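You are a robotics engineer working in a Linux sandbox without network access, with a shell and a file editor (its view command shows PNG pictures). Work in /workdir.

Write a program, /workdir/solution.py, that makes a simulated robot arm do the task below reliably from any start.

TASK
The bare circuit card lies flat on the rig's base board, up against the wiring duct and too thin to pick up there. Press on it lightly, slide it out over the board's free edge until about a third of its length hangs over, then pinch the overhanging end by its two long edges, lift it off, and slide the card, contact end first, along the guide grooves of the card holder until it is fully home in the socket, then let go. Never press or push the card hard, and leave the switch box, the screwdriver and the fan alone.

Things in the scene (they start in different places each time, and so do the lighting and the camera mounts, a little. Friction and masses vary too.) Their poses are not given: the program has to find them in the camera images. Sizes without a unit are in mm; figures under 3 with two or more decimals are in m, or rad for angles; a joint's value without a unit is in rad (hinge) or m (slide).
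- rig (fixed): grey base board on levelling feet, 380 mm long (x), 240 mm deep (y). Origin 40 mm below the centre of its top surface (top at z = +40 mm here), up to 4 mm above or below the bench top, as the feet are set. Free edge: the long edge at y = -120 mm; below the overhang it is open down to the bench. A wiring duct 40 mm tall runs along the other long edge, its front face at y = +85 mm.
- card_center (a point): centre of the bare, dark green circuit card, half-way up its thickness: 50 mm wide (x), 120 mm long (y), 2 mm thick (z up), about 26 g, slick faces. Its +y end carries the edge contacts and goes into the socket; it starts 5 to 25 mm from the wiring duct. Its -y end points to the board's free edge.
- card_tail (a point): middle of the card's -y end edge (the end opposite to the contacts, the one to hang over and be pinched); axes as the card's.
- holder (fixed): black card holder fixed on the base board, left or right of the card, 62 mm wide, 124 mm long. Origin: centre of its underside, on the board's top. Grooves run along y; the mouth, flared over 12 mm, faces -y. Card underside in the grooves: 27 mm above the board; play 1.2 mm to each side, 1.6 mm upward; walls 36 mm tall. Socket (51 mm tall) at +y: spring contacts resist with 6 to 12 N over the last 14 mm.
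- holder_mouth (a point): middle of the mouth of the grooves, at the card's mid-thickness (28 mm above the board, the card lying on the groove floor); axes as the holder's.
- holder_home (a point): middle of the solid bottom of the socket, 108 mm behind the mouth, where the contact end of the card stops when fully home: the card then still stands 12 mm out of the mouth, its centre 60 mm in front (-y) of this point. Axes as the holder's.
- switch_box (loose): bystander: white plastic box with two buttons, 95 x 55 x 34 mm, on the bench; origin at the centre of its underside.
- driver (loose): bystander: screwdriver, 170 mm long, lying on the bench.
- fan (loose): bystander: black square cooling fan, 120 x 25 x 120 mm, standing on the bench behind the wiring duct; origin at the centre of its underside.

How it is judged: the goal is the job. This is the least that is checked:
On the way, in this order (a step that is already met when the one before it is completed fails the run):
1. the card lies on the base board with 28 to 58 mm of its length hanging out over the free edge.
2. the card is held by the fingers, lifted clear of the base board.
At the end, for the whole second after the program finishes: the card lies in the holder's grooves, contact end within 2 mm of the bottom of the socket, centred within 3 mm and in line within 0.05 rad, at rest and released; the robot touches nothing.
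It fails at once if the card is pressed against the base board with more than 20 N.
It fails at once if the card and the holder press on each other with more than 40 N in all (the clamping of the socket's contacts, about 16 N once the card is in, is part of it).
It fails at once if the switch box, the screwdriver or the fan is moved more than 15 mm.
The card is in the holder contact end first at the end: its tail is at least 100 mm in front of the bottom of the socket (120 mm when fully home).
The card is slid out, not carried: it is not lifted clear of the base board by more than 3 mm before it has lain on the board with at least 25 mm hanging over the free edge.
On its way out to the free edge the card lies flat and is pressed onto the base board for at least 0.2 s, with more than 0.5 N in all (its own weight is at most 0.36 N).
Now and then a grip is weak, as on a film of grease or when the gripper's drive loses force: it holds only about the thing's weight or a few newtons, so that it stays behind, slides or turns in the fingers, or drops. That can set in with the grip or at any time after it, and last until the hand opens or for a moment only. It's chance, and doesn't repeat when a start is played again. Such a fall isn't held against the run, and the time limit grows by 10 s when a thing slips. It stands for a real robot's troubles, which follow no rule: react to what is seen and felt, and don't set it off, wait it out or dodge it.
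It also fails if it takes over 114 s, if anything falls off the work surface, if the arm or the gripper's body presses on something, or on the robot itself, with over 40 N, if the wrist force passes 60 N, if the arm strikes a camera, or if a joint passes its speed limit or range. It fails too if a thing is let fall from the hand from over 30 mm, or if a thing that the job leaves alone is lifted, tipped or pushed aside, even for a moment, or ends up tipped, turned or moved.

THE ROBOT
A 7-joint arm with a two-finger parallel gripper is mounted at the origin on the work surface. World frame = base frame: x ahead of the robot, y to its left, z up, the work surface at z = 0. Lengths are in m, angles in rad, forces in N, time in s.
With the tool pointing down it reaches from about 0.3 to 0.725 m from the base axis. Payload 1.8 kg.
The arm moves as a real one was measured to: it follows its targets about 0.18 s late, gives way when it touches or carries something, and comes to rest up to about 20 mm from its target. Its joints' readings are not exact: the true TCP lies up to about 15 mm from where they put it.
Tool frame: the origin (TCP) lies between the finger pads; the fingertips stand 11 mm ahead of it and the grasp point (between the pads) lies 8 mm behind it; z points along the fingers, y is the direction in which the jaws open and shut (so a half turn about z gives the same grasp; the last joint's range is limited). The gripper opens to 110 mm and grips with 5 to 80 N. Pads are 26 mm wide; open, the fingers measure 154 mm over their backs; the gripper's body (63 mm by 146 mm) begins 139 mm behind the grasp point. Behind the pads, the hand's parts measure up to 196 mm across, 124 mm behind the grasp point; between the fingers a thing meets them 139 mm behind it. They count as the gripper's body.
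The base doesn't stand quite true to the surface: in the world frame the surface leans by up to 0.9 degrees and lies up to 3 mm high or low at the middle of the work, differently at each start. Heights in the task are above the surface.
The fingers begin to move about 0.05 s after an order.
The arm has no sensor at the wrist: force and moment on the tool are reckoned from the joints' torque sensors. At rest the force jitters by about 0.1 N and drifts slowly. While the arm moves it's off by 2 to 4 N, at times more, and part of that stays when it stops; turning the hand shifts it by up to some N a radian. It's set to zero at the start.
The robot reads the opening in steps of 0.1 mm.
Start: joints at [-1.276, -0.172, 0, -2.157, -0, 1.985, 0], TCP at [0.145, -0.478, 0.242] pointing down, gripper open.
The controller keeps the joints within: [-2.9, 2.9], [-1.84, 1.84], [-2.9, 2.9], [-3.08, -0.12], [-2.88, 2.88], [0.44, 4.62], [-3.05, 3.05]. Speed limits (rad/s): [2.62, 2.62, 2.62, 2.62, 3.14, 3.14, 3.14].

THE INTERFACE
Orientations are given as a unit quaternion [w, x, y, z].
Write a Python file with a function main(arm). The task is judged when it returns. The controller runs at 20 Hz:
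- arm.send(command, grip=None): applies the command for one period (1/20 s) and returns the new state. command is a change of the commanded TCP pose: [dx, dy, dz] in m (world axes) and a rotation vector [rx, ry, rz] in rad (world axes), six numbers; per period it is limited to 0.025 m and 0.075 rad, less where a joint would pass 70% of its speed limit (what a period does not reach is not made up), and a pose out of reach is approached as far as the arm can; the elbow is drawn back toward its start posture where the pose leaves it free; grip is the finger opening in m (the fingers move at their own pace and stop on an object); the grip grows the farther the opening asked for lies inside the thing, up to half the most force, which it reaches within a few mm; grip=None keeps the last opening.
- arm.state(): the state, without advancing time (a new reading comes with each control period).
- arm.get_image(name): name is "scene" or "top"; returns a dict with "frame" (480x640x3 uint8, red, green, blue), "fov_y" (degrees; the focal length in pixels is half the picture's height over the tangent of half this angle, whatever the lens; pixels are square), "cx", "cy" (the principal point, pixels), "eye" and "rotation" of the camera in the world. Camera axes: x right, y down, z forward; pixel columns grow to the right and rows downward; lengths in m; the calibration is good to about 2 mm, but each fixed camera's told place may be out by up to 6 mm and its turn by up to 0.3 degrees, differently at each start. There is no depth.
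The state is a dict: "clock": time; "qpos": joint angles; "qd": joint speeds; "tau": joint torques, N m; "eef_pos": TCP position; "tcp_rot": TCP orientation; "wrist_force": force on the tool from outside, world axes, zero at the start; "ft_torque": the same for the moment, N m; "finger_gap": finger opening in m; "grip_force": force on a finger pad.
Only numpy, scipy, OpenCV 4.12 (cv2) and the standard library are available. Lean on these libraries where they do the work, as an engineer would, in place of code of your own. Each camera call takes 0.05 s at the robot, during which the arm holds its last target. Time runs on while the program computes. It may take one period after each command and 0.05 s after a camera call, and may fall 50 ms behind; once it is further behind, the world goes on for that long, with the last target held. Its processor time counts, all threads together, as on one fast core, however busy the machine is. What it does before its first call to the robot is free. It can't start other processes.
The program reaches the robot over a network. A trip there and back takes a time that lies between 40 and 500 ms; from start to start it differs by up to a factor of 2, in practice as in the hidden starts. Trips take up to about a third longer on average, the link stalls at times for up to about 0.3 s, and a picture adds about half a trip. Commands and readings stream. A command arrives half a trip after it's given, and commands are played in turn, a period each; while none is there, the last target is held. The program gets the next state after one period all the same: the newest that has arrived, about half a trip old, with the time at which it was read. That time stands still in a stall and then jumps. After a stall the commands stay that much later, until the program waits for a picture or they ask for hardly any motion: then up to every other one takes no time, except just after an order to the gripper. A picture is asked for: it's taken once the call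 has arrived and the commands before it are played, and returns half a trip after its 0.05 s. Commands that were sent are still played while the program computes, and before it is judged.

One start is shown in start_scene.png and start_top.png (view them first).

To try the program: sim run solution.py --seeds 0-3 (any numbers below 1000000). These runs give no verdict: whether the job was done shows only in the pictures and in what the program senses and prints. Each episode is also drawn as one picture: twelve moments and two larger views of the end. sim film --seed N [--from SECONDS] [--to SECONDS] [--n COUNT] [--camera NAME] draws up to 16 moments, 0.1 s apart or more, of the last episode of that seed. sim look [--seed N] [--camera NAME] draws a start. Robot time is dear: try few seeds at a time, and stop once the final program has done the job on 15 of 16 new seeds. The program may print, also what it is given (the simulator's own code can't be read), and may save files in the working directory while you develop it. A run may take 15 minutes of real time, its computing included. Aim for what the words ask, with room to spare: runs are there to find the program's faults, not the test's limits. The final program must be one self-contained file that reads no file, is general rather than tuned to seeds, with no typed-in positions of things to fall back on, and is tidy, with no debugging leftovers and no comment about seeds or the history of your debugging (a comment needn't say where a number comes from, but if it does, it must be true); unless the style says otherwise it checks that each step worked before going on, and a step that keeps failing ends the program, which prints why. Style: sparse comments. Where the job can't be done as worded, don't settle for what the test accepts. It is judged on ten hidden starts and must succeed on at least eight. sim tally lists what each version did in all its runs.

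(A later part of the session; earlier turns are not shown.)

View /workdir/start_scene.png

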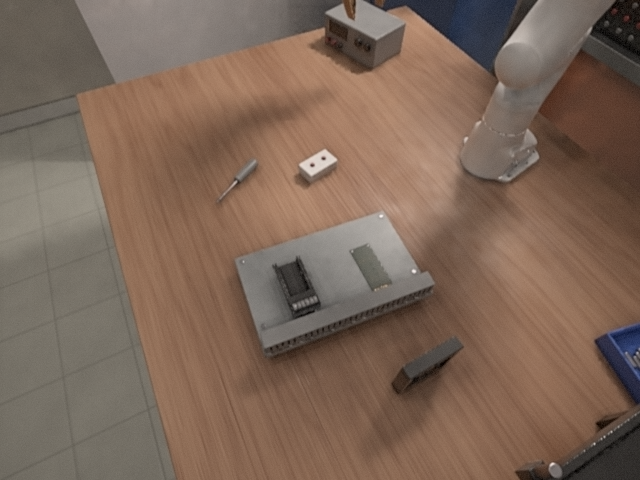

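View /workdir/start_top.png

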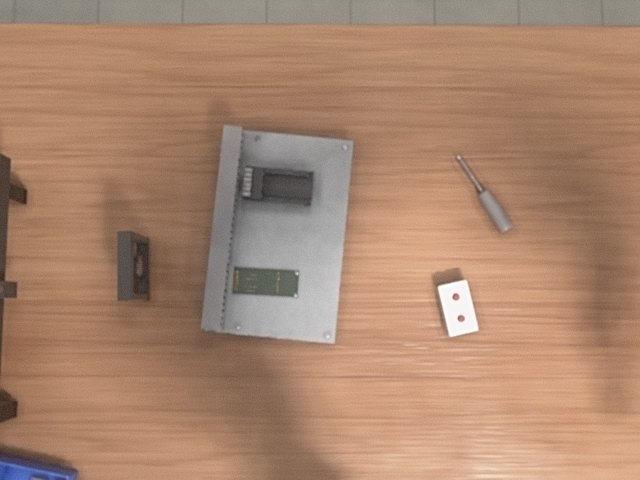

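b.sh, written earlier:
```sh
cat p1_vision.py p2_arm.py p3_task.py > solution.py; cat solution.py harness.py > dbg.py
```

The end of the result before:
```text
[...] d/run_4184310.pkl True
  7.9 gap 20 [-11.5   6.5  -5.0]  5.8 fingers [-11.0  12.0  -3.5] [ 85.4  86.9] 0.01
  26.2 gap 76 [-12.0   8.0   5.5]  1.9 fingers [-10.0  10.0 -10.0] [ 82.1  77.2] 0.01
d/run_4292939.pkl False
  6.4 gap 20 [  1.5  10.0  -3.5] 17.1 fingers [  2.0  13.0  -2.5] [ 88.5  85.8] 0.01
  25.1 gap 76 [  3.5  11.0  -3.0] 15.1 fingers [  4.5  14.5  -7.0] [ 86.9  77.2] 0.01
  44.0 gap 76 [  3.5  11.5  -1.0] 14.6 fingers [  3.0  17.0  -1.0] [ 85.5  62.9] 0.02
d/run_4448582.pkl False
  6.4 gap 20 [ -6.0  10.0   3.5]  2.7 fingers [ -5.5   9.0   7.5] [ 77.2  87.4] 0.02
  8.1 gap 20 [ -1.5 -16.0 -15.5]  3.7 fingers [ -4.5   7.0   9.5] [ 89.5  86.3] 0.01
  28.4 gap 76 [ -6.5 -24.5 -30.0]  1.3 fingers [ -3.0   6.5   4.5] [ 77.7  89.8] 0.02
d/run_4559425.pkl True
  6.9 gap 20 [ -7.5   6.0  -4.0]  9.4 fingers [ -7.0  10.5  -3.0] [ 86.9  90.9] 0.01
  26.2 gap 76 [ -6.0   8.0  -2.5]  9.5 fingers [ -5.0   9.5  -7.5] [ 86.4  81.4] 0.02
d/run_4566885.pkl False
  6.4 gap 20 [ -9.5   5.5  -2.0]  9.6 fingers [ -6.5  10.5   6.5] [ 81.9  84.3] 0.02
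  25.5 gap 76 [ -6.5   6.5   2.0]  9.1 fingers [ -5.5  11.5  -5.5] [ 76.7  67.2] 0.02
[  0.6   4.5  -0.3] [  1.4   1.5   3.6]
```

```bash
cd /workdir; cat b.sh; cat p1_vision.py
```

```bash
cd /workdir; cat p2_arm.py; cat harness.py
```

```bash
cd /workdir; cat p3_task.py; cat t14.py; cat t1.py; sim tally
```

```text
cat p1_vision.py p2_arm.py p3_task.py > solution.py; cat solution.py harness.py > dbg.py
"""Slide a circuit card over the board's edge, pinch it and plug it into its holder.

Geometry is kept in the board frame: the rig's axes, with z = 0 on the board's top.
"""
import cv2
import numpy as np
from scipy.ndimage import gaussian_filter1d
from scipy.optimize import least_squares
from scipy.spatial.transform import Rotation

MM = 1e-3
X, Y, Z = np.eye(3)
BOARD_TOP = 40 * MM
FREE_EDGE = -120 * MM
CARD_LENGTH = 120 * MM
GROOVE = 28.8 * MM  # height of the middle of the grooves
HOME_DEPTH = 108 * MM
# Sections of a finger in mm: distance from its tip, thickness and half width.
FINGER = [(0, 1.5, 8), (8, 7, 8.5), (28, 16.5, 9.5), (48, 25, 10.5), (68, 32, 11.5), (100, 39, 13)]
SEARCH = 26  # pixels


class Failure(Exception):
    pass


def turn(rotvec):
    return cv2.Rodrigues(np.asarray(rotvec, float))[0]


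def rotvec_of(matrix):
    return Rotation.from_matrix(matrix).as_rotvec()


def from_quat(q):
    return Rotation.from_quat(np.roll(q, -1)).as_matrix()


class Pose:
    def __init__(self, p, R):
        self.p, self.R = np.array(p, float), R

    def __call__(self, points):
        return np.asarray(points) @ self.R.T + self.p

    def __mul__(self, other):
        return Pose(self(other.p), self.R @ other.R)

    def inv(self):
        return Pose(-self.p @ self.R, self.R.T)

    def moved(self, d):
        return Pose(self.p + d[:3], turn(d[3:]) @ self.R)

    def shifted(self, d):
        return Pose(self.p + d, self.R)

    @property
    def yaw(self):
        return np.arctan2(self.R[1, 0], self.R[0, 0])


# ---------------------------------------------------------------- vision

class View:
    """A picture, its colour channels and the pose of the camera that took it."""

    def __init__(self, shots, pose=None):
        shot = shots[0]
        r, g, b = cv2.split(np.mean([s["frame"] for s in shots], axis=0, dtype=np.float32))
        self.light, self.green, self.warm, self.blue = (r + g + b) / 3, g - (r + b) / 2, r - b, b
        self.yellow = np.minimum(r, g) - b
        self.focal = r.shape[0] / 2 / np.tan(np.radians(shot["fov_y"]) / 2)
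        self.centre = np.array([shot["cx"], shot["cy"]])
        self.pose = pose or Pose(shot["eye"], from_quat(shot["rotation"]))

    def project(self, points):
        c = (points - self.pose.p) @ self.pose.R
        return self.focal * c[..., :2] / c[..., 2:] + self.centre

    def plan(self, channel, xs, ys, z):
        """The channel resampled on a level plane; rows run along y."""
        gx, gy = np.meshgrid(xs, ys)
        return sample(channel, self.project(np.dstack([gx, gy, np.full_like(gx, z)])))


def sample(channel, uv):
    uv = uv.astype(np.float32)
    return cv2.remap(channel, uv[..., 0], uv[..., 1], cv2.INTER_CUBIC,
                     borderMode=cv2.BORDER_REPLICATE)


class Edge:
    """A straight model edge from a to b (mm); the channel falls in direction `down`."""
    order = 1

    def __init__(self, view, channel, a, b, down, least, noise=0.3, blur=0.6, inset=0.0):
        self.view, self.channel, self.down = view, channel, np.asarray(down, float)
        self.least, self.noise, self.blur, self.inset = least, noise, blur, inset
        a, b = np.array(a) * MM, np.array(b) * MM
        n = max(2, int(np.linalg.norm(b - a) / (8 * MM)))
        self.points = a + np.outer((np.arange(n) + 0.5) / n, b - a)
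        self.along = (b - a) / n

    def trace(self, pose, reach):
        """Find the steepest fall of the channel within `reach` pixels of the model."""
        uv = self.view.project(pose(self.points))
        along = self.view.project(pose(self.points + self.along)) - uv
        normal = along[:, ::-1] * [1, -1] / np.linalg.norm(along, axis=1, keepdims=True)
        side = self.view.project(pose(self.points + self.down * MM)) - uv
        normal *= np.sign((normal * side).sum(1, keepdims=True))
        s = np.arange(-reach - 5, reach + 5.01, 0.25)
        line = uv[:, None] + (s[:, None] - self.inset) * normal[:, None]
        profile = np.mean([sample(self.channel, line + k * along[:, None])
                           for k in (-0.375, -0.125, 0.125, 0.375)], axis=0)
        fall = -(4 ** self.order) * gaussian_filter1d(profile, 4 * self.blur, axis=1, order=self.order)
        i = fall[:, 20:-20].argmax(1) + 20
        before, peak, after = (fall[np.arange(len(i)), i + k] for k in (-1, 0, 1))
        self.found = (peak > self.least) & (peak >= before) & (peak >= after)
        shift = s[i] + 0.125 * (before - after) / np.minimum(before + after - 2 * peak, -1e-6)
        self.normal, self.seen = normal, uv + normal * shift[:, None]

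    def misfit(self, pose):
        error = (self.view.project(pose(self.points)) - self.seen) * self.normal
        return np.where(self.found, error.sum(1), 0)


class Ridge(Edge):
    """A bright line instead of a step."""
    order = 2


def fit_edges(edges, guess, spread, reaches):
    """Pose near `guess` that lays the edges on the pictures, and the share of them that agree."""
    spread = np.array(spread, float)
    free = np.eye(6)[spread > 0] * spread

    def residuals(x):
        pose = guess.moved(x @ free)
        r = np.concatenate([e.misfit(pose) / e.noise for e in edges])
        return np.concatenate([r / (1 + r * r / 4) ** 0.25, x])

    x = np.zeros(len(free))
    for reach in reaches:
        for e in edges:
            e.trace(guess.moved(x @ free), reach)
        x = least_squares(residuals, x, method="lm", ftol=1e-4).x
    pose = guess.moved(x @ free)
    return pose, np.concatenate([e.found & (abs(e.misfit(pose)) < 0.8) for e in edges]).mean()


def rectangles(mask, xs, ys):
    """Centre, length, width and heading of the long side of each blob in a plan view."""
    mask = cv2.morphologyEx(mask.astype(np.uint8), cv2.MORPH_OPEN, np.ones((3, 3), np.uint8))
    for c in cv2.findContours(mask, cv2.RETR_EXTERNAL, cv2.CHAIN_APPROX_SIMPLE)[0]:
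        outline = np.column_stack([xs[c[:, 0, 0]], ys[c[:, 0, 1]]]) / MM
        centre, (a, b), angle = cv2.minAreaRect(outline.astype(np.float32))
        yield np.array(centre) * MM, max(a, b) * MM, min(a, b) * MM, np.radians(angle + 90 * (a < b))


def fold(angle):
    return (angle + np.pi / 2) % np.pi - np.pi / 2


def board_edges(view, sharp):
    channel, blur = (view.blue, 0.6) if sharp else (-view.warm, 1.2)
    lines = [((-180, -120, 0), (180, -120, 0), -Y)]
    lines += [((s * 190, -110, 0), (s * 190, 40, 0), s * X) for s in (-1, 1)]
    return [Edge(view, channel, *line, 2, blur=blur) for line in lines]


def find_board(top):
    """The board frame in the world, as the top camera sees it."""
    xs, ys = np.arange(0.15, 0.9, 3 * MM), np.arange(-0.5, 0.6, 3 * MM)
    warmth = top.plan(top.warm / (top.light + 5), xs, ys, BOARD_TOP)
    misfit, centre, yaw = min(
        ((abs(a - 0.385) + abs(b - 0.245), c, fold(t))
         for level in (0.15, 0.22, 0.3) for c, a, b, t in rectangles(warmth < level, xs, ys)),
        key=lambda r: r[0], default=(1, 0, 0))
    if misfit > 0.04:
        raise Failure("the base board is not in view")
    guess = Pose([*centre, BOARD_TOP], turn(yaw * Z))
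    spread = [0.02, 0.02, 0.006, 0.001, 0.001, 0.05]
    guess, _ = fit_edges(board_edges(top, False), guess, spread, (8,))
    board, share = fit_edges(board_edges(top, True), guess, spread, (2.5, 1.5))
    if share < 0.6:
        raise Failure("the base board's edges are unclear")
    return board


def green_edge(view, a, b, down):
    # Colour is blurred more than brightness and fades a little inside the card's outline.
    return Edge(view, view.green, a, b, down, 0.3, blur=1.5, inset=0.4)


def card_edges(view):
    """The card's long edges, clear of the fingers, and its contact end."""
    return ([green_edge(view, (s * 25, -20, 0), (s * 25, 52, 0), s * X) for s in (-1, 1)]
            + [green_edge(view, (-18, 60, 0), (18, 60, 0), Y)])


def lying_card_edges(view, card=Pose(np.zeros(3), np.eye(3))):
    """The card's long edges and tail, dark against the board."""
    lines = [((s * 25, -48, 0), (s * 25, 25, 0), s * X) for s in (-1, 1)]
    lines.append(((-12, -60, 1), (12, -60, 1), -Y))
    return [Edge(view, -view.blue, card(np.array(a) * MM) / MM, card(np.array(b) * MM) / MM,
                 down, 2, inset=0.1) for a, b, down in lines]


def green_blob(view, z):
    """Plan-view points of the largest green patch on or near the board."""
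    xs, ys = np.arange(-0.24, 0.24, 2 * MM), np.arange(-0.26, 0.09, 2 * MM)
    hue = view.plan(cv2.GaussianBlur(view.green, (0, 0), 1)
                    / (cv2.GaussianBlur(view.light, (0, 0), 1) + 10), xs, ys, z)
    grey = np.median(hue[np.ix_(abs(ys) < 0.08, abs(xs) < 0.18)])
    mask = hue - grey > max(0.04, 0.4 * (np.quantile(hue, 0.997) - grey))
    count, labels, stats, _ = cv2.connectedComponentsWithStats(mask.astype(np.uint8))
    if count < 2 or stats[1:, 4].max() < 150:
        return None, xs, ys
    return labels == 1 + stats[1:, 4].argmax(), xs, ys


def spot_card(top):
    """Rough pose of a card that is in full view."""
    mask, xs, ys = green_blob(top, 2 * MM)
    if mask is None:
        raise Failure("the card is not in view")
    centre, _, _, angle = max(rectangles(mask, xs, ys), key=lambda r: r[1])
    return Pose([*centre, MM], turn(fold(angle - np.pi / 2) * Z))


def track_card(top, guess):
    """Place and heading of the card near `guess`, at the same height; None if not there."""
    card, share = fit_edges(card_edges(top), guess, [0.01, 0.01, 0, 0, 0, 0.05], (8, 3, 2))
    print('track',share,(card.p-guess.p)*1e3,rotvec_of(card.R@guess.R.T)*1e3)
    return card if share > 0.55 else None


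def contacts_offset(views, card):
    """How far the gold contacts lie ahead of and above where `card` has them; None if unseen."""
    bars = [Ridge(v, v.warm, (-18, 55.2, 1), (18, 55.2, 1), Y, 0.25, blur=1.2) for v in views]
    seen, share = fit_edges(bars, card, [0, 0.01, 0.01, 0, 0, 0], (6, 2))
    print('gold',share,(seen.p-card.p)*1e3)
    return seen.p - card.p if share > 0.7 else None


def card_depth(top, holder):
    """How far the card reaches into the holder, from its gold line; None if it is not in there."""
    xs, ys = np.arange(-12, 13) * MM, np.arange(-130, 85, 0.5) * MM
    gx, gy = np.meshgrid(xs, ys)
    strip = holder(np.dstack([gx, gy, np.full_like(gx, GROOVE)]))
    green = sample(top.green, top.project(strip)).mean(1)
    grey, card = np.quantile(green, 0.3), np.quantile(green, 0.85)
    inside = np.convolve(green > (grey + card) / 2, np.ones(60) / 60)[59:] > 0.97
    if card - grey < 2.5 or not inside.any():
        return None
    guess = holder * Pose([0, ys[inside.argmax()] + CARD_LENGTH / 2, GROOVE], np.eye(3))
    line = Ridge(top, top.light + top.warm, (-17, -22, 0), (17, -22, 0), Y, 1.5)
    seen, share = fit_edges([line], guess, [0, 0.02, 0, 0, 0, 0], (5, 2))
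    return holder.inv()(seen.p)[1] + CARD_LENGTH / 2 if share > 0.5 else None


def find_card(top):
    """The card lying wholly on the board."""
    card, share = fit_edges(lying_card_edges(top), spot_card(top), [0.01, 0.01, 0, 0, 0, 0.1], (5, 2))
    if share < 0.6:
        raise Failure("the card's outline is unclear")
    return card


def register(scene, card):
    """Correct the scene camera's pose so that it sees board and card where the top camera does."""
    error = Pose(np.zeros(3), np.eye(3))
    for sharp, reaches in (False, (9,)), (True, (2.5, 1.5)):
        edges = board_edges(scene, sharp) + (lying_card_edges(scene, card) if sharp else [])
        error, share = fit_edges(edges, error, [0.008] * 6, reaches)
    if share < 0.6:
        raise Failure("the two cameras disagree about the board")
    scene.pose = error.inv() * scene.pose
    return error, edges


def holder_edges(top, scene):
    """Edges of the holder, in a frame on the board below the middle of its mouth."""
    edges = [Edge(top, top.light, (-22, 109.5, 50), (22, 109.5, 50), -Y, 4),
             Edge(top, top.light, (-22, 123.3, 50), (22, 123.3, 50), Y, 4),
             Edge(top, top.light, (-18, 90, 41), (18, 90, 41), -Y, 2),
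             Edge(scene, scene.light, (-22, 109.5, 50), (22, 109.5, 50), -Y, 4, 0.6),
             Edge(scene, -scene.light, (-30.7, 14, 36), (-30.7, 82, 36), -X, 2)]
    for s in -1, 1:
        edges += [Edge(top, top.light, (s * 25.6, 112, 50), (s * 25.6, 121, 50), s * X, 4, 0.15),
                  Edge(top, top.light, (s * 21.7, 14, 36), (s * 21.7, 82, 36), -s * X, 1.5),
                  Edge(top, -top.light, (s * 31, 14, 36), (s * 31, 82, 36), s * X, 2, 0.6),
                  Edge(scene, scene.light, (s * 22, 14, 36), (s * 22, 82, 36), -s * X, 1.5, 0.5)]
    return edges


def find_holder(top, scene, card):
    left, right = (-0.19, card.p[0] - 0.025) if card.p[0] > 0 else (card.p[0] + 0.025, 0.19)
    xs, ys = np.arange(left, right, MM), np.arange(-0.1, 0.097, MM)
    plan = np.log(np.maximum(top.plan(top.light, xs, ys, 45 * MM), 5))
    gx, gy = np.meshgrid(np.arange(-40, 41), np.arange(-6, 131))
    best = []
    for yaw in np.arange(-0.15, 0.151, 0.025):
        u, v = gx * np.cos(yaw) + gy * np.sin(yaw), gy * np.cos(yaw) - gx * np.sin(yaw)
        pattern = np.where((abs(u) < 26) & (abs(v - 116.5) < 6.5), 1.5,
                           np.where((abs(u) < 31) & (abs(v - 63) < 63), 0, 0.6))
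        _, score, _, (i, j) = cv2.minMaxLoc(cv2.matchTemplate(
            plan, cv2.GaussianBlur(pattern.astype(np.float32), (0, 0), 1.5), cv2.TM_CCOEFF_NORMED))
        best.append((score, xs[i + 40], ys[j + 6], yaw))
    score, x, y, yaw = max(best)
    holder, share = fit_edges(holder_edges(top, scene), Pose([x, y, 0], turn(yaw * Z)),
                              [0.005, 0.005, 0, 0, 0, 0.05], (2.5, 1.5, 1))
    print('holder',score,x,y,yaw,share)
    if score < 0.5 or share < 0.4:
        raise Failure("the card holder is not in view")
    return holder


def silhouette_match(view, tool, gap):
    """Correlation of the picture with the fingers' outline, by pixel offset from its centre."""
    back, thick, half = np.array(FINGER).T * MM
    fingers = [view.project(tool([(x * h, s * (gap / 2 + y * t), 11 * MM - b)
                                  for b, t, h in zip(back, thick, half)
                                  for x in (-1, 1) for y in (0, 1)])) for s in (-1, 1)]
    low = np.min(fingers, axis=(0, 1)).round().astype(int) - 8
    size = np.max(fingers, axis=(0, 1)).round().astype(int) + 8 - low

    def draw(corners):
        canvas = np.zeros(size[::-1], np.uint8)
        for finger in fingers:
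            hull = cv2.convexHull((16 * (finger[:corners] - low)).astype(np.int32))
            cv2.fillConvexPoly(canvas, hull, 255, cv2.LINE_AA, 4)
        return canvas

    pattern = cv2.GaussianBlur(draw(None).astype(np.float32), (0, 0), 1.8)
    window = cv2.dilate(draw(-4), cv2.getStructuringElement(cv2.MORPH_ELLIPSE, (13, 13)))
    crop = [cv2.getRectSubPix(c, tuple(map(int, size + 2 * SEARCH)), tuple(low + (size - 1) / 2))
            for c in (view.yellow, view.light)]
    hue = np.minimum(crop[0] / (cv2.GaussianBlur(crop[1], (0, 0), 1.8) + 5), 0.45)
    return np.nan_to_num(cv2.matchTemplate(hue, pattern, cv2.TM_CCOEFF_NORMED, mask=window))


def find_fingers(views, tool, gap):
    """Shift of the hand from `tool` that fits the fingers in all views; None if unseen."""
    matches = [silhouette_match(view, tool, gap) for view in views]
    shift = np.zeros(3)
    for step, n in (2.5 * MM, 11), (0.5 * MM, 8):
        shifts = shift + step * np.mgrid[-n:n + 1, -n:n + 1, -n:n + 1].reshape(3, -1).T
        scores = np.array([
            sample(match, (view.project(tool.p + shifts) - view.project(tool.p) + SEARCH)[None])[0]
            for view, match in zip(views, matches)])
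        best = scores.sum(0).argmax()
        shift = shifts[best]
    print('fingers',shift*1e3,scores[:,best]*100)
    return shift if scores[:, best].min() > 0.5 else None
```

```text


# ---------------------------------------------------------------- arm

RATE = 20
LAG = 9  # periods from a command to the reading that shows its effect
LINKS = [(0, 0.333, 0), (0, 0, -1), (0, 0.316, 1), (0.0825, 0, 1),
         (-0.0825, 0.384, -1), (0, 0, 1), (0.088, 0, 1)]  # a, d, twist in quarter turns
FLANGE = 0.23  # behind the TCP
# The arm yields like springs in its joints plus one at its flange.
JOINT_SPRINGS = np.array([40, 30, 50, 25, 35, 25, 10])
FLANGE_SPRING = np.array([400, 400, 400, 15, 15, 15])
# Spring torques, N m, at which the joints start to turn: SAG plus or minus FRICTION.
SAG = np.array([0, -1.05, 0, 0.75, 0.3, 0, 0])
FRICTION = np.array([0.4, 1.1, 0.4, 0.95, 0.65, 0.58, 0.45])
SETTLED = np.array([0.8, 0.8, 0.8, 1, 5, 5, 6]) * 1e-3


def jacobian(q, tcp):
    frame, axes, origins = np.eye(4), [], []
    for (a, d, sa), angle in zip(LINKS, q):
        ca, c, s = 1 - abs(sa), np.cos(angle), np.sin(angle)
        frame = frame @ np.array([[c, -s, 0, a], [s * ca, c * ca, -sa, -d * sa],
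                                  [s * sa, c * sa, ca, d * ca], [0, 0, 0, 1]])
        axes.append(frame[:3, 2])
        origins.append(frame[:3, 3])
    axes = np.array(axes)
    return np.hstack([np.cross(axes, tcp - np.array(origins)), axes]).T


def between(a, b):
    return np.concatenate([b.p - a.p, rotvec_of(b.R @ a.R.T)])


class Hand:
    """Servos the TCP in the board frame, leading each joint by its learned friction lag."""

    def __init__(self, arm, board):
        self.arm, self.board = arm, board
        self.read(arm.state())
        self.sent = self.reading
        self.goals = [self.reading] * LAG
        self.leads = {1: FRICTION.copy(), -1: -FRICTION}
        self.side, self.lead = np.zeros(7), np.zeros(7)
        self.sides = [self.side] * LAG
        self.focus = np.zeros(3)
        self.free = True  # friction is learned only while nothing is touched
        self.push = np.zeros(3)  # added to the goal to make force
        self.zero = np.zeros(3)

    def read(self, state):
        self.state = state
        self.reading = Pose(state["eef_pos"], from_quat(state["tcp_rot"]))

    @property
    def pose(self):
        return self.board.inv() * self.reading

    @property
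    def goal(self):
        return self.board.inv() * self.goals[-1]

    @property
    def force(self):
        return self.state["wrist_force"] @ self.board.R - self.zero

    def tare(self):
        self.zero = self.zero + self.force

    def calibrate(self, shift, rotvec=(0, 0, 0)):
        """Take note that the hand's true pose is its pose so far, turned and shifted."""
        self.board = self.board * Pose(shift, turn(rotvec)).inv()

    def steer(self, J, inverse, springs, goal):
        def joint_error(target):
            # Small wrist errors are left alone; the first four joints make up for them.
            d = between(self.reading, target)
            dq = inverse @ d
            dq[4:] *= abs(dq[4:]) > SETTLED[4:]
            reach = J[:3] + np.cross(J[3:].T, self.board.R @ self.focus).T
            dq[:4] += np.linalg.pinv(reach[:, :4]) @ (reach @ (inverse @ d - dq))
            return dq

        ahead = joint_error(goal)
        self.side = np.sign(ahead) * ((abs(ahead) > SETTLED) | (ahead * self.side > 0))
        self.sides = self.sides[1:] + [self.side]
        if self.free and np.linalg.norm(goal.p - self.goals[0].p) < 15 * MM:
            behind = np.clip(joint_error(self.goals[0]), -0.01, 0.01)
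            torque = behind / np.diag(np.linalg.inv(springs))
            for s, lead in self.leads.items():
                gain = np.where(s * behind > 0, 0.05 * (self.side == s), 0.12)
                lead += gain * torque * (self.sides[0] == s)
                lead[:] = s * np.clip(s * lead, FRICTION - 0.6, FRICTION + 0.6)

    def step(self, goal=None, grip=None, steer=True):
        goal = self.goals[-1] if goal is None else self.board * goal
        J = jacobian(self.state["qpos"], self.reading.p)
        inverse = np.linalg.pinv(J)
        flange = np.vstack([J[:3] - np.cross(J[3:].T, FLANGE * self.reading.R[:, 2]).T, J[3:]])
        springs = np.diag(JOINT_SPRINGS) + flange.T * FLANGE_SPRING @ flange
        if steer:
            self.steer(J, inverse, springs, goal)
        lead = SAG + self.leads[1] * (self.side > 0) + self.leads[-1] * (self.side < 0)
        self.lead += np.clip(lead - self.lead, -FRICTION / 2, FRICTION / 2)
        offset = J @ np.linalg.solve(springs, self.lead)
        command = between(self.sent, goal.moved(offset).shifted(self.board.R @ self.push))
        # Stay within what the controller plays in one period, so that `sent` remains true.
        command /= max(1, np.linalg.norm(command[:3]) / 0.022, np.linalg.norm(command[3:]) / 0.06,
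                       abs(inverse @ command).max() / 0.06)
        self.sent = self.sent.moved(command)
        self.goals = self.goals[1:] + [goal]
        self.read(self.arm.send(command, grip))

    def wait(self, seconds, grip=None, steer=True):
        for _ in range(round(seconds * RATE)):
            self.step(grip=grip, steer=steer)

    def ease_off(self):
        """Take the push away and end the contact."""
        for self.push in np.linspace(self.push, np.zeros(3), 4 + int(abs(self.push).max() / 0.0025)):
            self.step(steer=False)
        self.free = True

    def move(self, goal, speed=0.08, grip=None, stop=None):
        """Glide to `goal`; returns False if `stop` cut the move short."""
        start = self.goal
        d = between(start, goal)
        seconds = max(0.3, np.linalg.norm(d[:3]) / speed, np.linalg.norm(d[3:]) / 0.4)
        for u in np.linspace(0, np.pi, round(seconds * RATE) + 1)[1:]:
            self.step(start.moved(d * (1 - np.cos(u)) / 2), grip)
            if stop and stop():
                return False
        return True

    def settle(self, tolerance=1.5 * MM, seconds=2.5):
        """Hold until the focus (an offset from the TCP) rests at its goal."""
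        calm = 0
        for i in range(round(seconds * RATE)):
            d = between(self.pose, self.goal)
            error = max(np.linalg.norm(d[3:]) * 0.08, np.linalg.norm(d[:3] + np.cross(d[3:], self.focus)))
            calm = calm + 1 if error < tolerance else 0
            if calm > 5 and i >= LAG:
                return
            self.step(steer=not calm)

_main=main
def main(arm):
    import pickle,sys
    np.set_printoptions(precision=1,suppress=True,linewidth=200)
    L=[];I=[];H=[]
    _init=Job.run
    def run(self): H.append(self); _init(self)
    Job.run=run
    class W:
        def state(s): return arm.state()
        def get_image(s,n):
            im=arm.get_image(n); I.append((n,im,arm.state())); return im
        def send(s,c,grip=None):
            st=arm.send(c,grip); h=H[0].hand; f=sys._getframe(2)
            while f.f_code.co_name in('move','wait','settle','move_card','press','ease_off') : f=f.f_back
            L.append((f.f_code.co_name,st,h.board.p,h.board.R,h.goals[-1].p,h.goals[-1].R,h.push.copy(),h.lead.copy(),h.zero.copy())); return st
    try: _main(W())
    finally:
        k='%d'%(I[0][1]['eye'][0]*1e7); print('log',k)
        pickle.dump((L,I),open('d/run_%s.pkl'%k,'wb'))
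```

```text


# ---------------------------------------------------------------- task

TILT = np.radians(35)  # leaning back keeps the wrist out of the top camera's view
TIP_DROP, TIP_REACH = 14.5 * MM, 17 * MM  # the leaning fingertips below and ahead of the TCP
FINGER_GIVE = 0.2 * MM  # per newton
NARROW, WIDE, SHUT = 20 * MM, 76 * MM, 40 * MM
OVERHANG = 41 * MM
PINCH = 12 * MM  # TCP from the card's tail
STANDOFF = 6 * MM
PRESS = 5.0
TIP = CARD_LENGTH / 2 * Y


class Slip(Exception):
    pass


def hand_at(p, yaw, tilt=TILT):
    return Pose(p, turn(yaw * Z) @ turn(tilt * X) @ np.array([-Y, -X, -Z]).T)


def heading(hand):
    return np.arctan2(-hand.R[1, 1], -hand.R[0, 1])


def overhang(card):
    return FREE_EDGE - card(-TIP)[1]


class Job:
    def __init__(self, arm):
        self.arm = arm
        top = View([arm.get_image("top") for _ in range(3)])
        scene = View([arm.get_image("scene") for _ in range(2)])
        board = find_board(top)
        top.pose, scene.pose = board.inv() * top.pose, board.inv() * scene.pose
        self.card = find_card(top)
        register(scene, self.card)
        self.holder = find_holder(top, scene, self.card)
        self.cameras = {"top": top.pose, "scene": scene.pose}
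        self.lane = self.card.p[0]
        self.hand = Hand(arm, board)
        self.held = None  # the card's pose in the hand
        print('card',self.card.p*1e3,self.card.yaw,'holder',self.holder.p*1e3,self.holder.yaw)

    def say(self, message):
        print(f"{self.arm.state()['clock']:5.1f} s: {message}")

    def view(self, name, shots=1):
        view = View([self.arm.get_image(name) for _ in range(shots)], self.cameras[name])
        self.hand.read(self.arm.state())
        return view

    def look(self):
        """Both views, taken while the hand is still."""
        top = self.view("top")
        before = self.hand.pose.p
        scene = self.view("scene")
        if np.linalg.norm(self.hand.pose.p - before) > 0.7 * MM:
            top = self.view("top")
        return top, scene

    def hand_error(self, views):
        return find_fingers(views, self.hand.pose, self.hand.state["finger_gap"])

    def approach(self):
        hand = self.hand
        for back in 0, 0.025, 0.05:
            hand.move(hand_at([*self.card(-back * Y)[:2], 0.085], self.card.yaw), 0.2, NARROW)
            hand.settle(4 * MM, 1.5)
            error = self.hand_error(self.look())
            if error is not None:
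                return hand.calibrate(error)
        raise Failure("the cameras do not find the fingers")

    # ---- sliding

    def pressure(self):
        return (self.hand.force[2] + 2 * self.hand.state["grip_force"]) / 2

    def press(self, goal):
        """One period of following `goal` in plan while pressing down lightly."""
        hand = self.hand
        if self.pressure() > 14:
            hand.ease_off()
            raise Failure("the fingers press too hard")
        hand.push[2] += np.clip((self.pressure() - PRESS) * 0.08, -0.3, 0.8) * MM
        hand.step(Pose([*goal.p[:2], hand.pose.p[2]], goal.R), steer=goal is not self.resting)

    def touch(self, spot, yaw, margin):
        """Set the fingertips down on `spot`, starting `margin` above it."""
        hand = self.hand
        hand.move(hand_at(spot + (TIP_DROP + margin) * Z, yaw), 0.07, NARROW)
        hand.settle(3 * MM, 1.5)
        hand.tare()
        while self.pressure() < 2:
            if hand.goal.p[2] < spot[2] + TIP_DROP - 25 * MM:
                raise Failure("the fingers do not meet the board")
            hand.step(hand.goal.shifted(-0.5 * MM * Z))
        hand.free = False
        hand.push[2] = hand.goal.p[2] - hand.pose.p[2]
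        self.resting = hand.goal
        for _ in range(10):
            self.press(self.resting)

    def surface(self):
        return self.hand.pose.p + (FINGER_GIVE * self.pressure() - TIP_DROP) * Z

    def lift_off(self, z):
        hand = self.hand
        hand.ease_off()
        hand.move(Pose([*hand.pose.p[:2], z], hand.goal.R), 0.04)

    def slide_out(self):
        """Press on the card and draw it to the free edge; returns the board points passed over."""
        hand, card = self.hand, self.card
        self.touch(card([0, 18 * MM, MM]), card.yaw, 10 * MM)
        start, points = hand.pose, [self.surface() - 2 * MM * Z]
        path = between(start, hand_at(start.p - (OVERHANG - overhang(card)) * Y, 0.0))
        periods = int(RATE * max(1, np.linalg.norm(path[:3]) / 0.03))
        for u in np.minimum(np.arange(periods + 20) / periods, 1):
            self.press(start.moved(path * (1 - np.cos(np.pi * u)) / 2))
            behind = (hand.goals[0].p - hand.reading.p) @ hand.board.R
            hand.push[:2] += 0.04 * np.clip(behind[:2], -4 * MM, 4 * MM)
        points.append(self.surface() - 2 * MM * Z)
        self.card = Pose(card.p + (hand.pose.p - start.p) * [1, 1, 0],
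                         turn((heading(hand.pose) - heading(start)) * Z) @ card.R)
        self.lift_off(0.035)
        return points

    def level(self, points):
        """Touch the board before the holder too, and lay the board frame through the touches."""
        hand = self.hand
        spot = np.array([self.holder.p[0], FREE_EDGE + 30 * MM, points[-1][2]])
        hand.move(hand_at([spot[0], spot[1], 0.04], 0.0), 0.1)
        self.touch(spot, 0.0, 9 * MM)
        points = np.array(points + [self.surface()])
        self.lift_off(0.035)
        sx, sy, z = np.linalg.solve(np.column_stack([points[:, :2], np.ones(3)]), points[:, 2])
        print('level',points*1e3,sx,sy,z)
        if max(abs(sx), abs(sy)) > 0.07:
            raise Failure("the touches on the board do not agree")
        hand.calibrate(-z * Z, [-sy, sx, 0])

    def above_tail(self, z):
        return hand_at([*self.card(PINCH * Y - TIP)[:2], z], self.card.yaw)

    def check_overhang(self, most):
        """Bring the open hand over the tail, sliding the card again if it does not lie right."""
        hand = self.hand
        for _ in range(4):
            hand.move(self.above_tail(0.035), 0.1, WIDE)
            hand.settle(3 * MM, 1.5)
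            views = self.look()
            error = self.hand_error(views)
            if error is not None and np.linalg.norm(error) < 10 * MM:
                hand.calibrate(error * [1, 1, 0])
            card = track_card(views[0], self.card)
            if card is None:
                self.stand_back()
                continue
            self.card = card
            self.say(f"the card hangs over by {overhang(card) / MM:.0f} mm")
            if 34 * MM < overhang(card) < most:
                return
            self.slide_out()
        raise Failure("the card cannot be slid to the edge")

    # ---- carrying

    def pinch(self):
        hand = self.hand
        hand.move(self.above_tail(hand.goal.p[2]))
        hand.tare()
        if not hand.move(self.above_tail(MM), 0.03, stop=lambda: hand.force[2] > 6):
            raise Slip("the fingers met something on the way down")
        hand.settle()
        for gap in np.linspace(WIDE, SHUT, 14):
            hand.step(grip=gap, steer=False)
        hand.wait(0.5, steer=False)
        self.feel_hold()
        # Closing squares the card up between the pads.
        square = turn(heading(hand.pose) * Z)
        centre = hand.pose.p + square[:, 1] * (square[:, 1] @ (self.card.p - hand.pose.p))
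        self.held = hand.pose.inv() * Pose([*centre[:2], MM], square)
        print('pinch',self.held.inv().p*1e3,hand.state['finger_gap'])

    def gripping(self):
        return self.hand.state["grip_force"] > 0.2

    def feel_hold(self):
        if not self.gripping():
            raise Slip("the card is not between the fingers")
        if self.hand.state["grip_force"] < 10:
            raise Slip("the grip is weak")

    def move_card(self, card, speed):
        self.hand.move(card * self.held.inv(), speed, stop=self.feel_hold)

    def see_hold(self, entered=False):
        """The held card's pose from the pictures; one that has slipped must be taken anew."""
        views = self.look()
        if not entered:
            self.feel_hold()
        expected = self.hand.pose * self.held
        card = expected if entered else track_card(views[0], expected)
        offset = None if card is None else contacts_offset(views, card)
        if offset is None or np.linalg.norm(card.p + offset * Y - expected.p) > 9 * MM:
            raise Slip("the card is not where the fingers should hold it")
        if abs(offset[2]) > 9 * MM:
            raise Slip("the card has turned in the fingers")
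        return card.shifted(offset * Y)

    def in_line(self, depth, across=0.0, rise=0.0):
        """The card in line with the grooves, its contact end `depth` behind the mouth."""
        return self.holder * Pose([across, depth - CARD_LENGTH / 2, GROOVE + rise], np.eye(3))

    def carry(self):
        hand = self.hand
        card = hand.goal * self.held
        hand.focus = (CARD_LENGTH - PINCH) * Y
        self.move_card(Pose([*card.p[:2], GROOVE], card.R), 0.04)
        hand.wait(0.5)
        self.held = hand.pose.inv() * self.see_hold()
        across = np.clip(self.holder.inv()(card.p)[0], -0.08, 0.08)
        self.move_card(self.in_line(-STANDOFF - 3 * MM, across), 0.07)
        self.move_card(self.in_line(-STANDOFF - MM), 0.07)

    def line_up(self, rise):
        hand, ready = self.hand, self.in_line(-STANDOFF, rise=rise)
        for _ in range(3):
            hand.settle(1.2 * MM)
            card = self.see_hold()
            self.held = hand.pose.inv() * card
            miss = ready.inv()(card(TIP)) - TIP
            print('miss',miss*1e3,rotvec_of(card.R@ready.R.T)*1e3)
            if max(abs(miss[0]), abs(miss[2])) < 1.2 * MM and abs(card.yaw - ready.yaw) < 0.012:
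                return
            self.move_card(ready, 0.03)
        hand.settle(1.2 * MM)

    def depth_felt(self):
        return self.holder.inv()((self.hand.pose * self.held)(TIP))[1]

    def feed(self, depth, speed, rise):
        """Advance the card to `depth`, giving way sideways; False if it meets resistance."""
        hand = self.hand
        start = self.depth_felt()
        depths = np.arange(start, depth, speed / RATE)
        for d in np.concatenate([depths, np.full(LAG + 3, depth)]):
            force = hand.force @ self.holder.R
            if force[1] < -6:
                return False
            hand.free = d < 5 * MM
            hand.push += 0.08 * MM * (force - np.clip(force, -1.5, 1.5)) * [1, 0, 1]
            hand.step(self.in_line(d, rise=rise) * self.held.inv())
        print('fed',self.depth_felt(),hand.push*1e3,hand.force,self.holder.inv()((hand.pose * self.held)(TIP))*1e3)
        return True

    def back_out(self):
        self.hand.move(self.in_line(-STANDOFF - MM) * self.held.inv(), 0.03)
        self.hand.ease_off()

    def insert(self):
        """Feed the card in as far as the fingers can follow it."""
        hand = self.hand
        for rise in 0, 2.5 * MM, -2.5 * MM:
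            self.line_up(rise)
            hand.tare()
            if self.feed(32 * MM, 0.013, rise):
                try:
                    self.see_hold(entered=True)
                except Slip:
                    self.back_out()
                    raise
                last = CARD_LENGTH / 2 - self.held.inv().p[1] - TIP_REACH - 7 * MM
                if self.feed(last, 0.025, 0.0) or self.depth_felt() > 50 * MM:
                    return
            self.say("the card sticks")
            self.back_out()
        raise Slip("the card does not enter the grooves as it is held")

    def let_go(self):
        hand = self.hand
        for gap in np.linspace(SHUT, WIDE, 14):
            hand.step(grip=gap, steer=False)
        hand.ease_off()
        hand.focus = np.zeros(3)

    def put_down(self):
        """Lay what is left in the fingers back on the board, at the edge."""
        hand = self.hand
        if self.gripping() and hand.goal.p[2] > 4 * MM:
            clear = self.holder.p[0] + np.copysign(0.085, self.lane - self.holder.p[0])
            if abs(hand.goal.p[0] - self.holder.p[0]) < 0.085:
                hand.move(Pose([clear, *hand.goal.p[1:]], hand.goal.R), 0.06)
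            hand.move(hand_at([hand.goal.p[0], FREE_EDGE - OVERHANG + PINCH, hand.goal.p[2]], 0.0), 0.04)
            hand.wait(0.4)
            mask, _, ys = green_blob(self.view("top"), 10 * MM)
            if mask is not None and self.gripping():
                ahead = FREE_EDGE - OVERHANG + CARD_LENGTH - 3 * MM - ys[mask.any(1)].max()
                hand.move(hand.goal.shifted(np.clip(ahead, -0.005, 0.05) * Y), 0.04)
                hand.tare()
                hand.move(hand_at([*hand.goal.p[:2], 2 * MM], 0.0), 0.025,
                          stop=lambda: hand.force[2] > 3)
                hand.wait(0.4, steer=False)
        self.let_go()

    def stand_back(self):
        """Find the card afresh, with the hand out of the way."""
        hand = self.hand
        hand.move(Pose([*hand.goal.p[:2], 0.045], hand.goal.R), 0.06)
        hand.move(hand_at([hand.goal.p[0], FREE_EDGE - 0.075, 0.06], 0.0))
        hand.wait(0.4)
        top = self.view("top")
        card = track_card(top, spot_card(top))
        if card is None or overhang(card) > CARD_LENGTH / 2 + 2 * MM:
            raise Failure("the card has come to lie where it cannot be slid or pinched")
        self.card = card

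    def in_holder(self):
        across, depth, _ = self.holder.inv()(self.card(TIP))
        return abs(across) < 12 * MM and depth > 10 * MM

    # ---- seating

    def behind_tail(self, depth, clearance, tilt):
        droop = np.interp(depth, [25 * MM, 60 * MM], [7 * MM, MM])
        p = self.holder([0, depth - CARD_LENGTH - clearance, GROOVE - droop])
        return hand_at(p, self.holder.yaw, tilt)

    def measure_depth(self):
        self.hand.wait(0.5)
        for _ in range(2):
            depth = card_depth(self.view("top", 2), self.holder)
            if depth is not None:
                self.say(f"the card is {depth / MM:.1f} mm into the holder")
                return depth
        raise Failure("the card is not to be seen in the holder")

    def push_home(self, depth, force):
        """Push on the tail with upright fingers until the card stops under `force`."""
        hand = self.hand
        if self.holder.inv()(hand.goal.p)[1] > depth - CARD_LENGTH - 0.03:
            hand.move(self.behind_tail(depth, 0.035, TILT))
        hand.move(self.behind_tail(depth, 0.02, 0.0), grip=NARROW)
        hand.settle(2 * MM, 2)
        hand.tare()
        hand.free = False
        line, axis = hand.goal, self.holder.R[:, 1]
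        lead, give, trail = 0.0, np.zeros(3), []
        for _ in range(14 * RATE):
            resistance = -hand.force @ axis
            trail.append((hand.pose.p - line.p) @ axis)
            stalled = len(trail) > 10 and trail[-1] - trail[-10] < 0.5 * MM
            if resistance > (force - 1.5 if stalled else force + 3):
                break
            lead += np.clip((force - resistance) * 0.1, -0.5, 0.8) * MM
            along = min(lead, trail[-1] + 3 * MM)
            across = hand.force + resistance * axis
            give += 0.08 * MM * (across - np.clip(across, -1.5, 1.5))
            hand.push = (lead - along) * axis + give
            hand.step(line.shifted(along * axis), steer=resistance < 2)
        print('pushed',resistance,hand.force,self.holder.inv()(hand.pose.p)*1e3)
        hand.ease_off()
        hand.move(hand.goal.shifted(-0.015 * axis), 0.04)
        hand.move(self.behind_tail(HOME_DEPTH, 0.055, TILT))

    def pick_and_insert(self):
        hand = self.hand
        for attempt in range(6):
            self.check_overhang(62 * MM if attempt else 49 * MM)
            try:
                self.pinch()
                self.carry()
                self.insert()
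                self.let_go()
                hand.move(hand.goal.shifted(-0.055 * self.holder.R[:, 1]))
                return
            except Slip as slip:
                self.say(slip)
                lifted = hand.goal.p[2] > 4 * MM
                self.put_down()
                if lifted:
                    self.stand_back()
                    if self.in_holder():
                        return
        raise Failure("the card keeps slipping from the fingers")

    def run(self):
        self.approach()
        self.level(self.slide_out())
        self.pick_and_insert()
        depth = self.measure_depth()
        for force in 16.5, 19:
            self.push_home(depth, force)
            depth = self.measure_depth()
            if depth > HOME_DEPTH - 1.5 * MM:
                return
        raise Failure("the card does not go fully home")


def main(arm):
    try:
        Job(arm).run()
        print("The card is home.")
    except Failure as failure:
        print("Stopped:", failure)
from t1 import *
import io,contextlib
from oldf import old_fingers
np.set_printoptions(precision=1,formatter={'float':lambda x:'%5.1f'%x})
D=[]
for f in sorted(glob.glob('d/run_*')):
    L,I=pickle.load(open(f,'rb'))
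    top,sc,b,c,_=setup({'top':[i[1] for i in I[:3]],'scene':[i[1] for i in I[3:5]]}); cams={'top':top.pose,'scene':sc.pose}
    print(f,c.p[0]>0)
    for k in range(6,len(I)):
        s=I[k][2]
        if I[k][0]=='scene' and (s['finger_gap']>.06 or s['finger_gap']<.03):
            kt=k+1 if k+1<len(I) and I[k+1][2]['clock']-s['clock']<.6 else k-1
            V=[View([I[j][1]],cams[I[j][0]]) for j in(kt,k)]
            tool=b.inv()*Pose(s['eef_pos'],from_quat(s['tcp_rot']))
            o,so=old_fingers(V,tool,s['finger_gap']); t=time.time()
            with contextlib.redirect_stdout(io.StringIO()) as buf: n=find_fingers(V,tool,s['finger_gap'])
            print('  %.1f gap %.0f'%(s['clock'],s['finger_gap']*1e3),o*1e3,'%4.1f'%so,buf.getvalue().strip(),'%.2f'%(time.time()-t))
            if so>7 and n is not None: D.append(n-o)
print(np.mean(D,0)*1e3,np.std(D,0)*1e3)
import pickle,glob,time
from p1_vision import *
np.set_printoptions(precision=2,suppress=True,linewidth=200)
def setup(d):
    top,sc=View(d['top']),View(d['scene'])
    b=find_board(top); top.pose=b.inv()*top.pose; sc.pose=b.inv()*sc.pose
    c=find_card(top); r=register(sc,c)
    return top,sc,b,c,r
if __name__=='__main__':
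  for f in sorted(glob.glob('d/start*')):
    d=pickle.load(open(f,'rb'))
    for k in range(2):
        t=time.time(); top,sc,b,c,(err,ed)=setup({n:d[n][k:k+1] for n in('top','scene')})
        print(b.p*1e3,b.yaw*1e3//1,c.p*1e3,c.yaw*1e3//1,err.p*1e3,rotvec_of(err.R)*1e3,'%.2f'%(time.time()-t))
        I=Pose([0,0,0],np.eye(3))
        print('   ',[np.array([e.misfit(I).mean(),e.misfit(I).std()]) for e in ed],end=' ')
        p,sh=fit_edges(card_edges(top)+card_edges(sc,-40)[:2],c,[.01,.01,.01,.03,.001,.05],(3,2))
        print('\n      green',(p([0,.05,0])-c([0,.05,0]))*1e3,rotvec_of(p.R@c.R.T)*1e3,sh)
version 1, probe.py: 6 runs, on seeds 0-5; peak wrist force 0 N, highest fall 0 mm, largest shift of a thing to be left alone 0 mm
version 2, probe.py: 1 runs, on seeds 0; peak wrist force 20 N, highest fall 0 mm, largest shift of a thing to be left alone 0 mm
version 3, probe.py: 1 runs, on seeds 2; peak wrist force 6 N, highest fall 0 mm, largest shift of a thing to be left alone 0 mm
version 4, dbg.py: 1 runs, on seeds 2; peak wrist force 2 N, highest fall 0 mm, largest shift of a thing to be left alone 0 mm
version 5, dbg.py: 1 runs, on seeds 2; peak wrist force 10 N, highest fall 0 mm, largest shift of a thing to be left alone 0 mm
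version 6, dbg.py: 1 runs, on seeds 2; peak wrist force 23 N, highest fall 0 mm, largest shift of a thing to be left alone 0 mm
version 7, dbg.py: 3 runs, on seeds 3-5; peak wrist force 15 N, highest fall 0 mm, largest shift of a thing to be left alone 0 mm
version 8, dbg.py: 4 runs, on seeds 4-7; peak wrist force 16 N, highest fall 6 mm, largest shift of a thing to be left alone 0 mm
version 9, dbg.py: 6 runs, on seeds 6-11; peak wrist force 23 N, highest fall 1 mm, largest shift of a thing to be left alone 0 mm
The program as it stands hasn't run.
```

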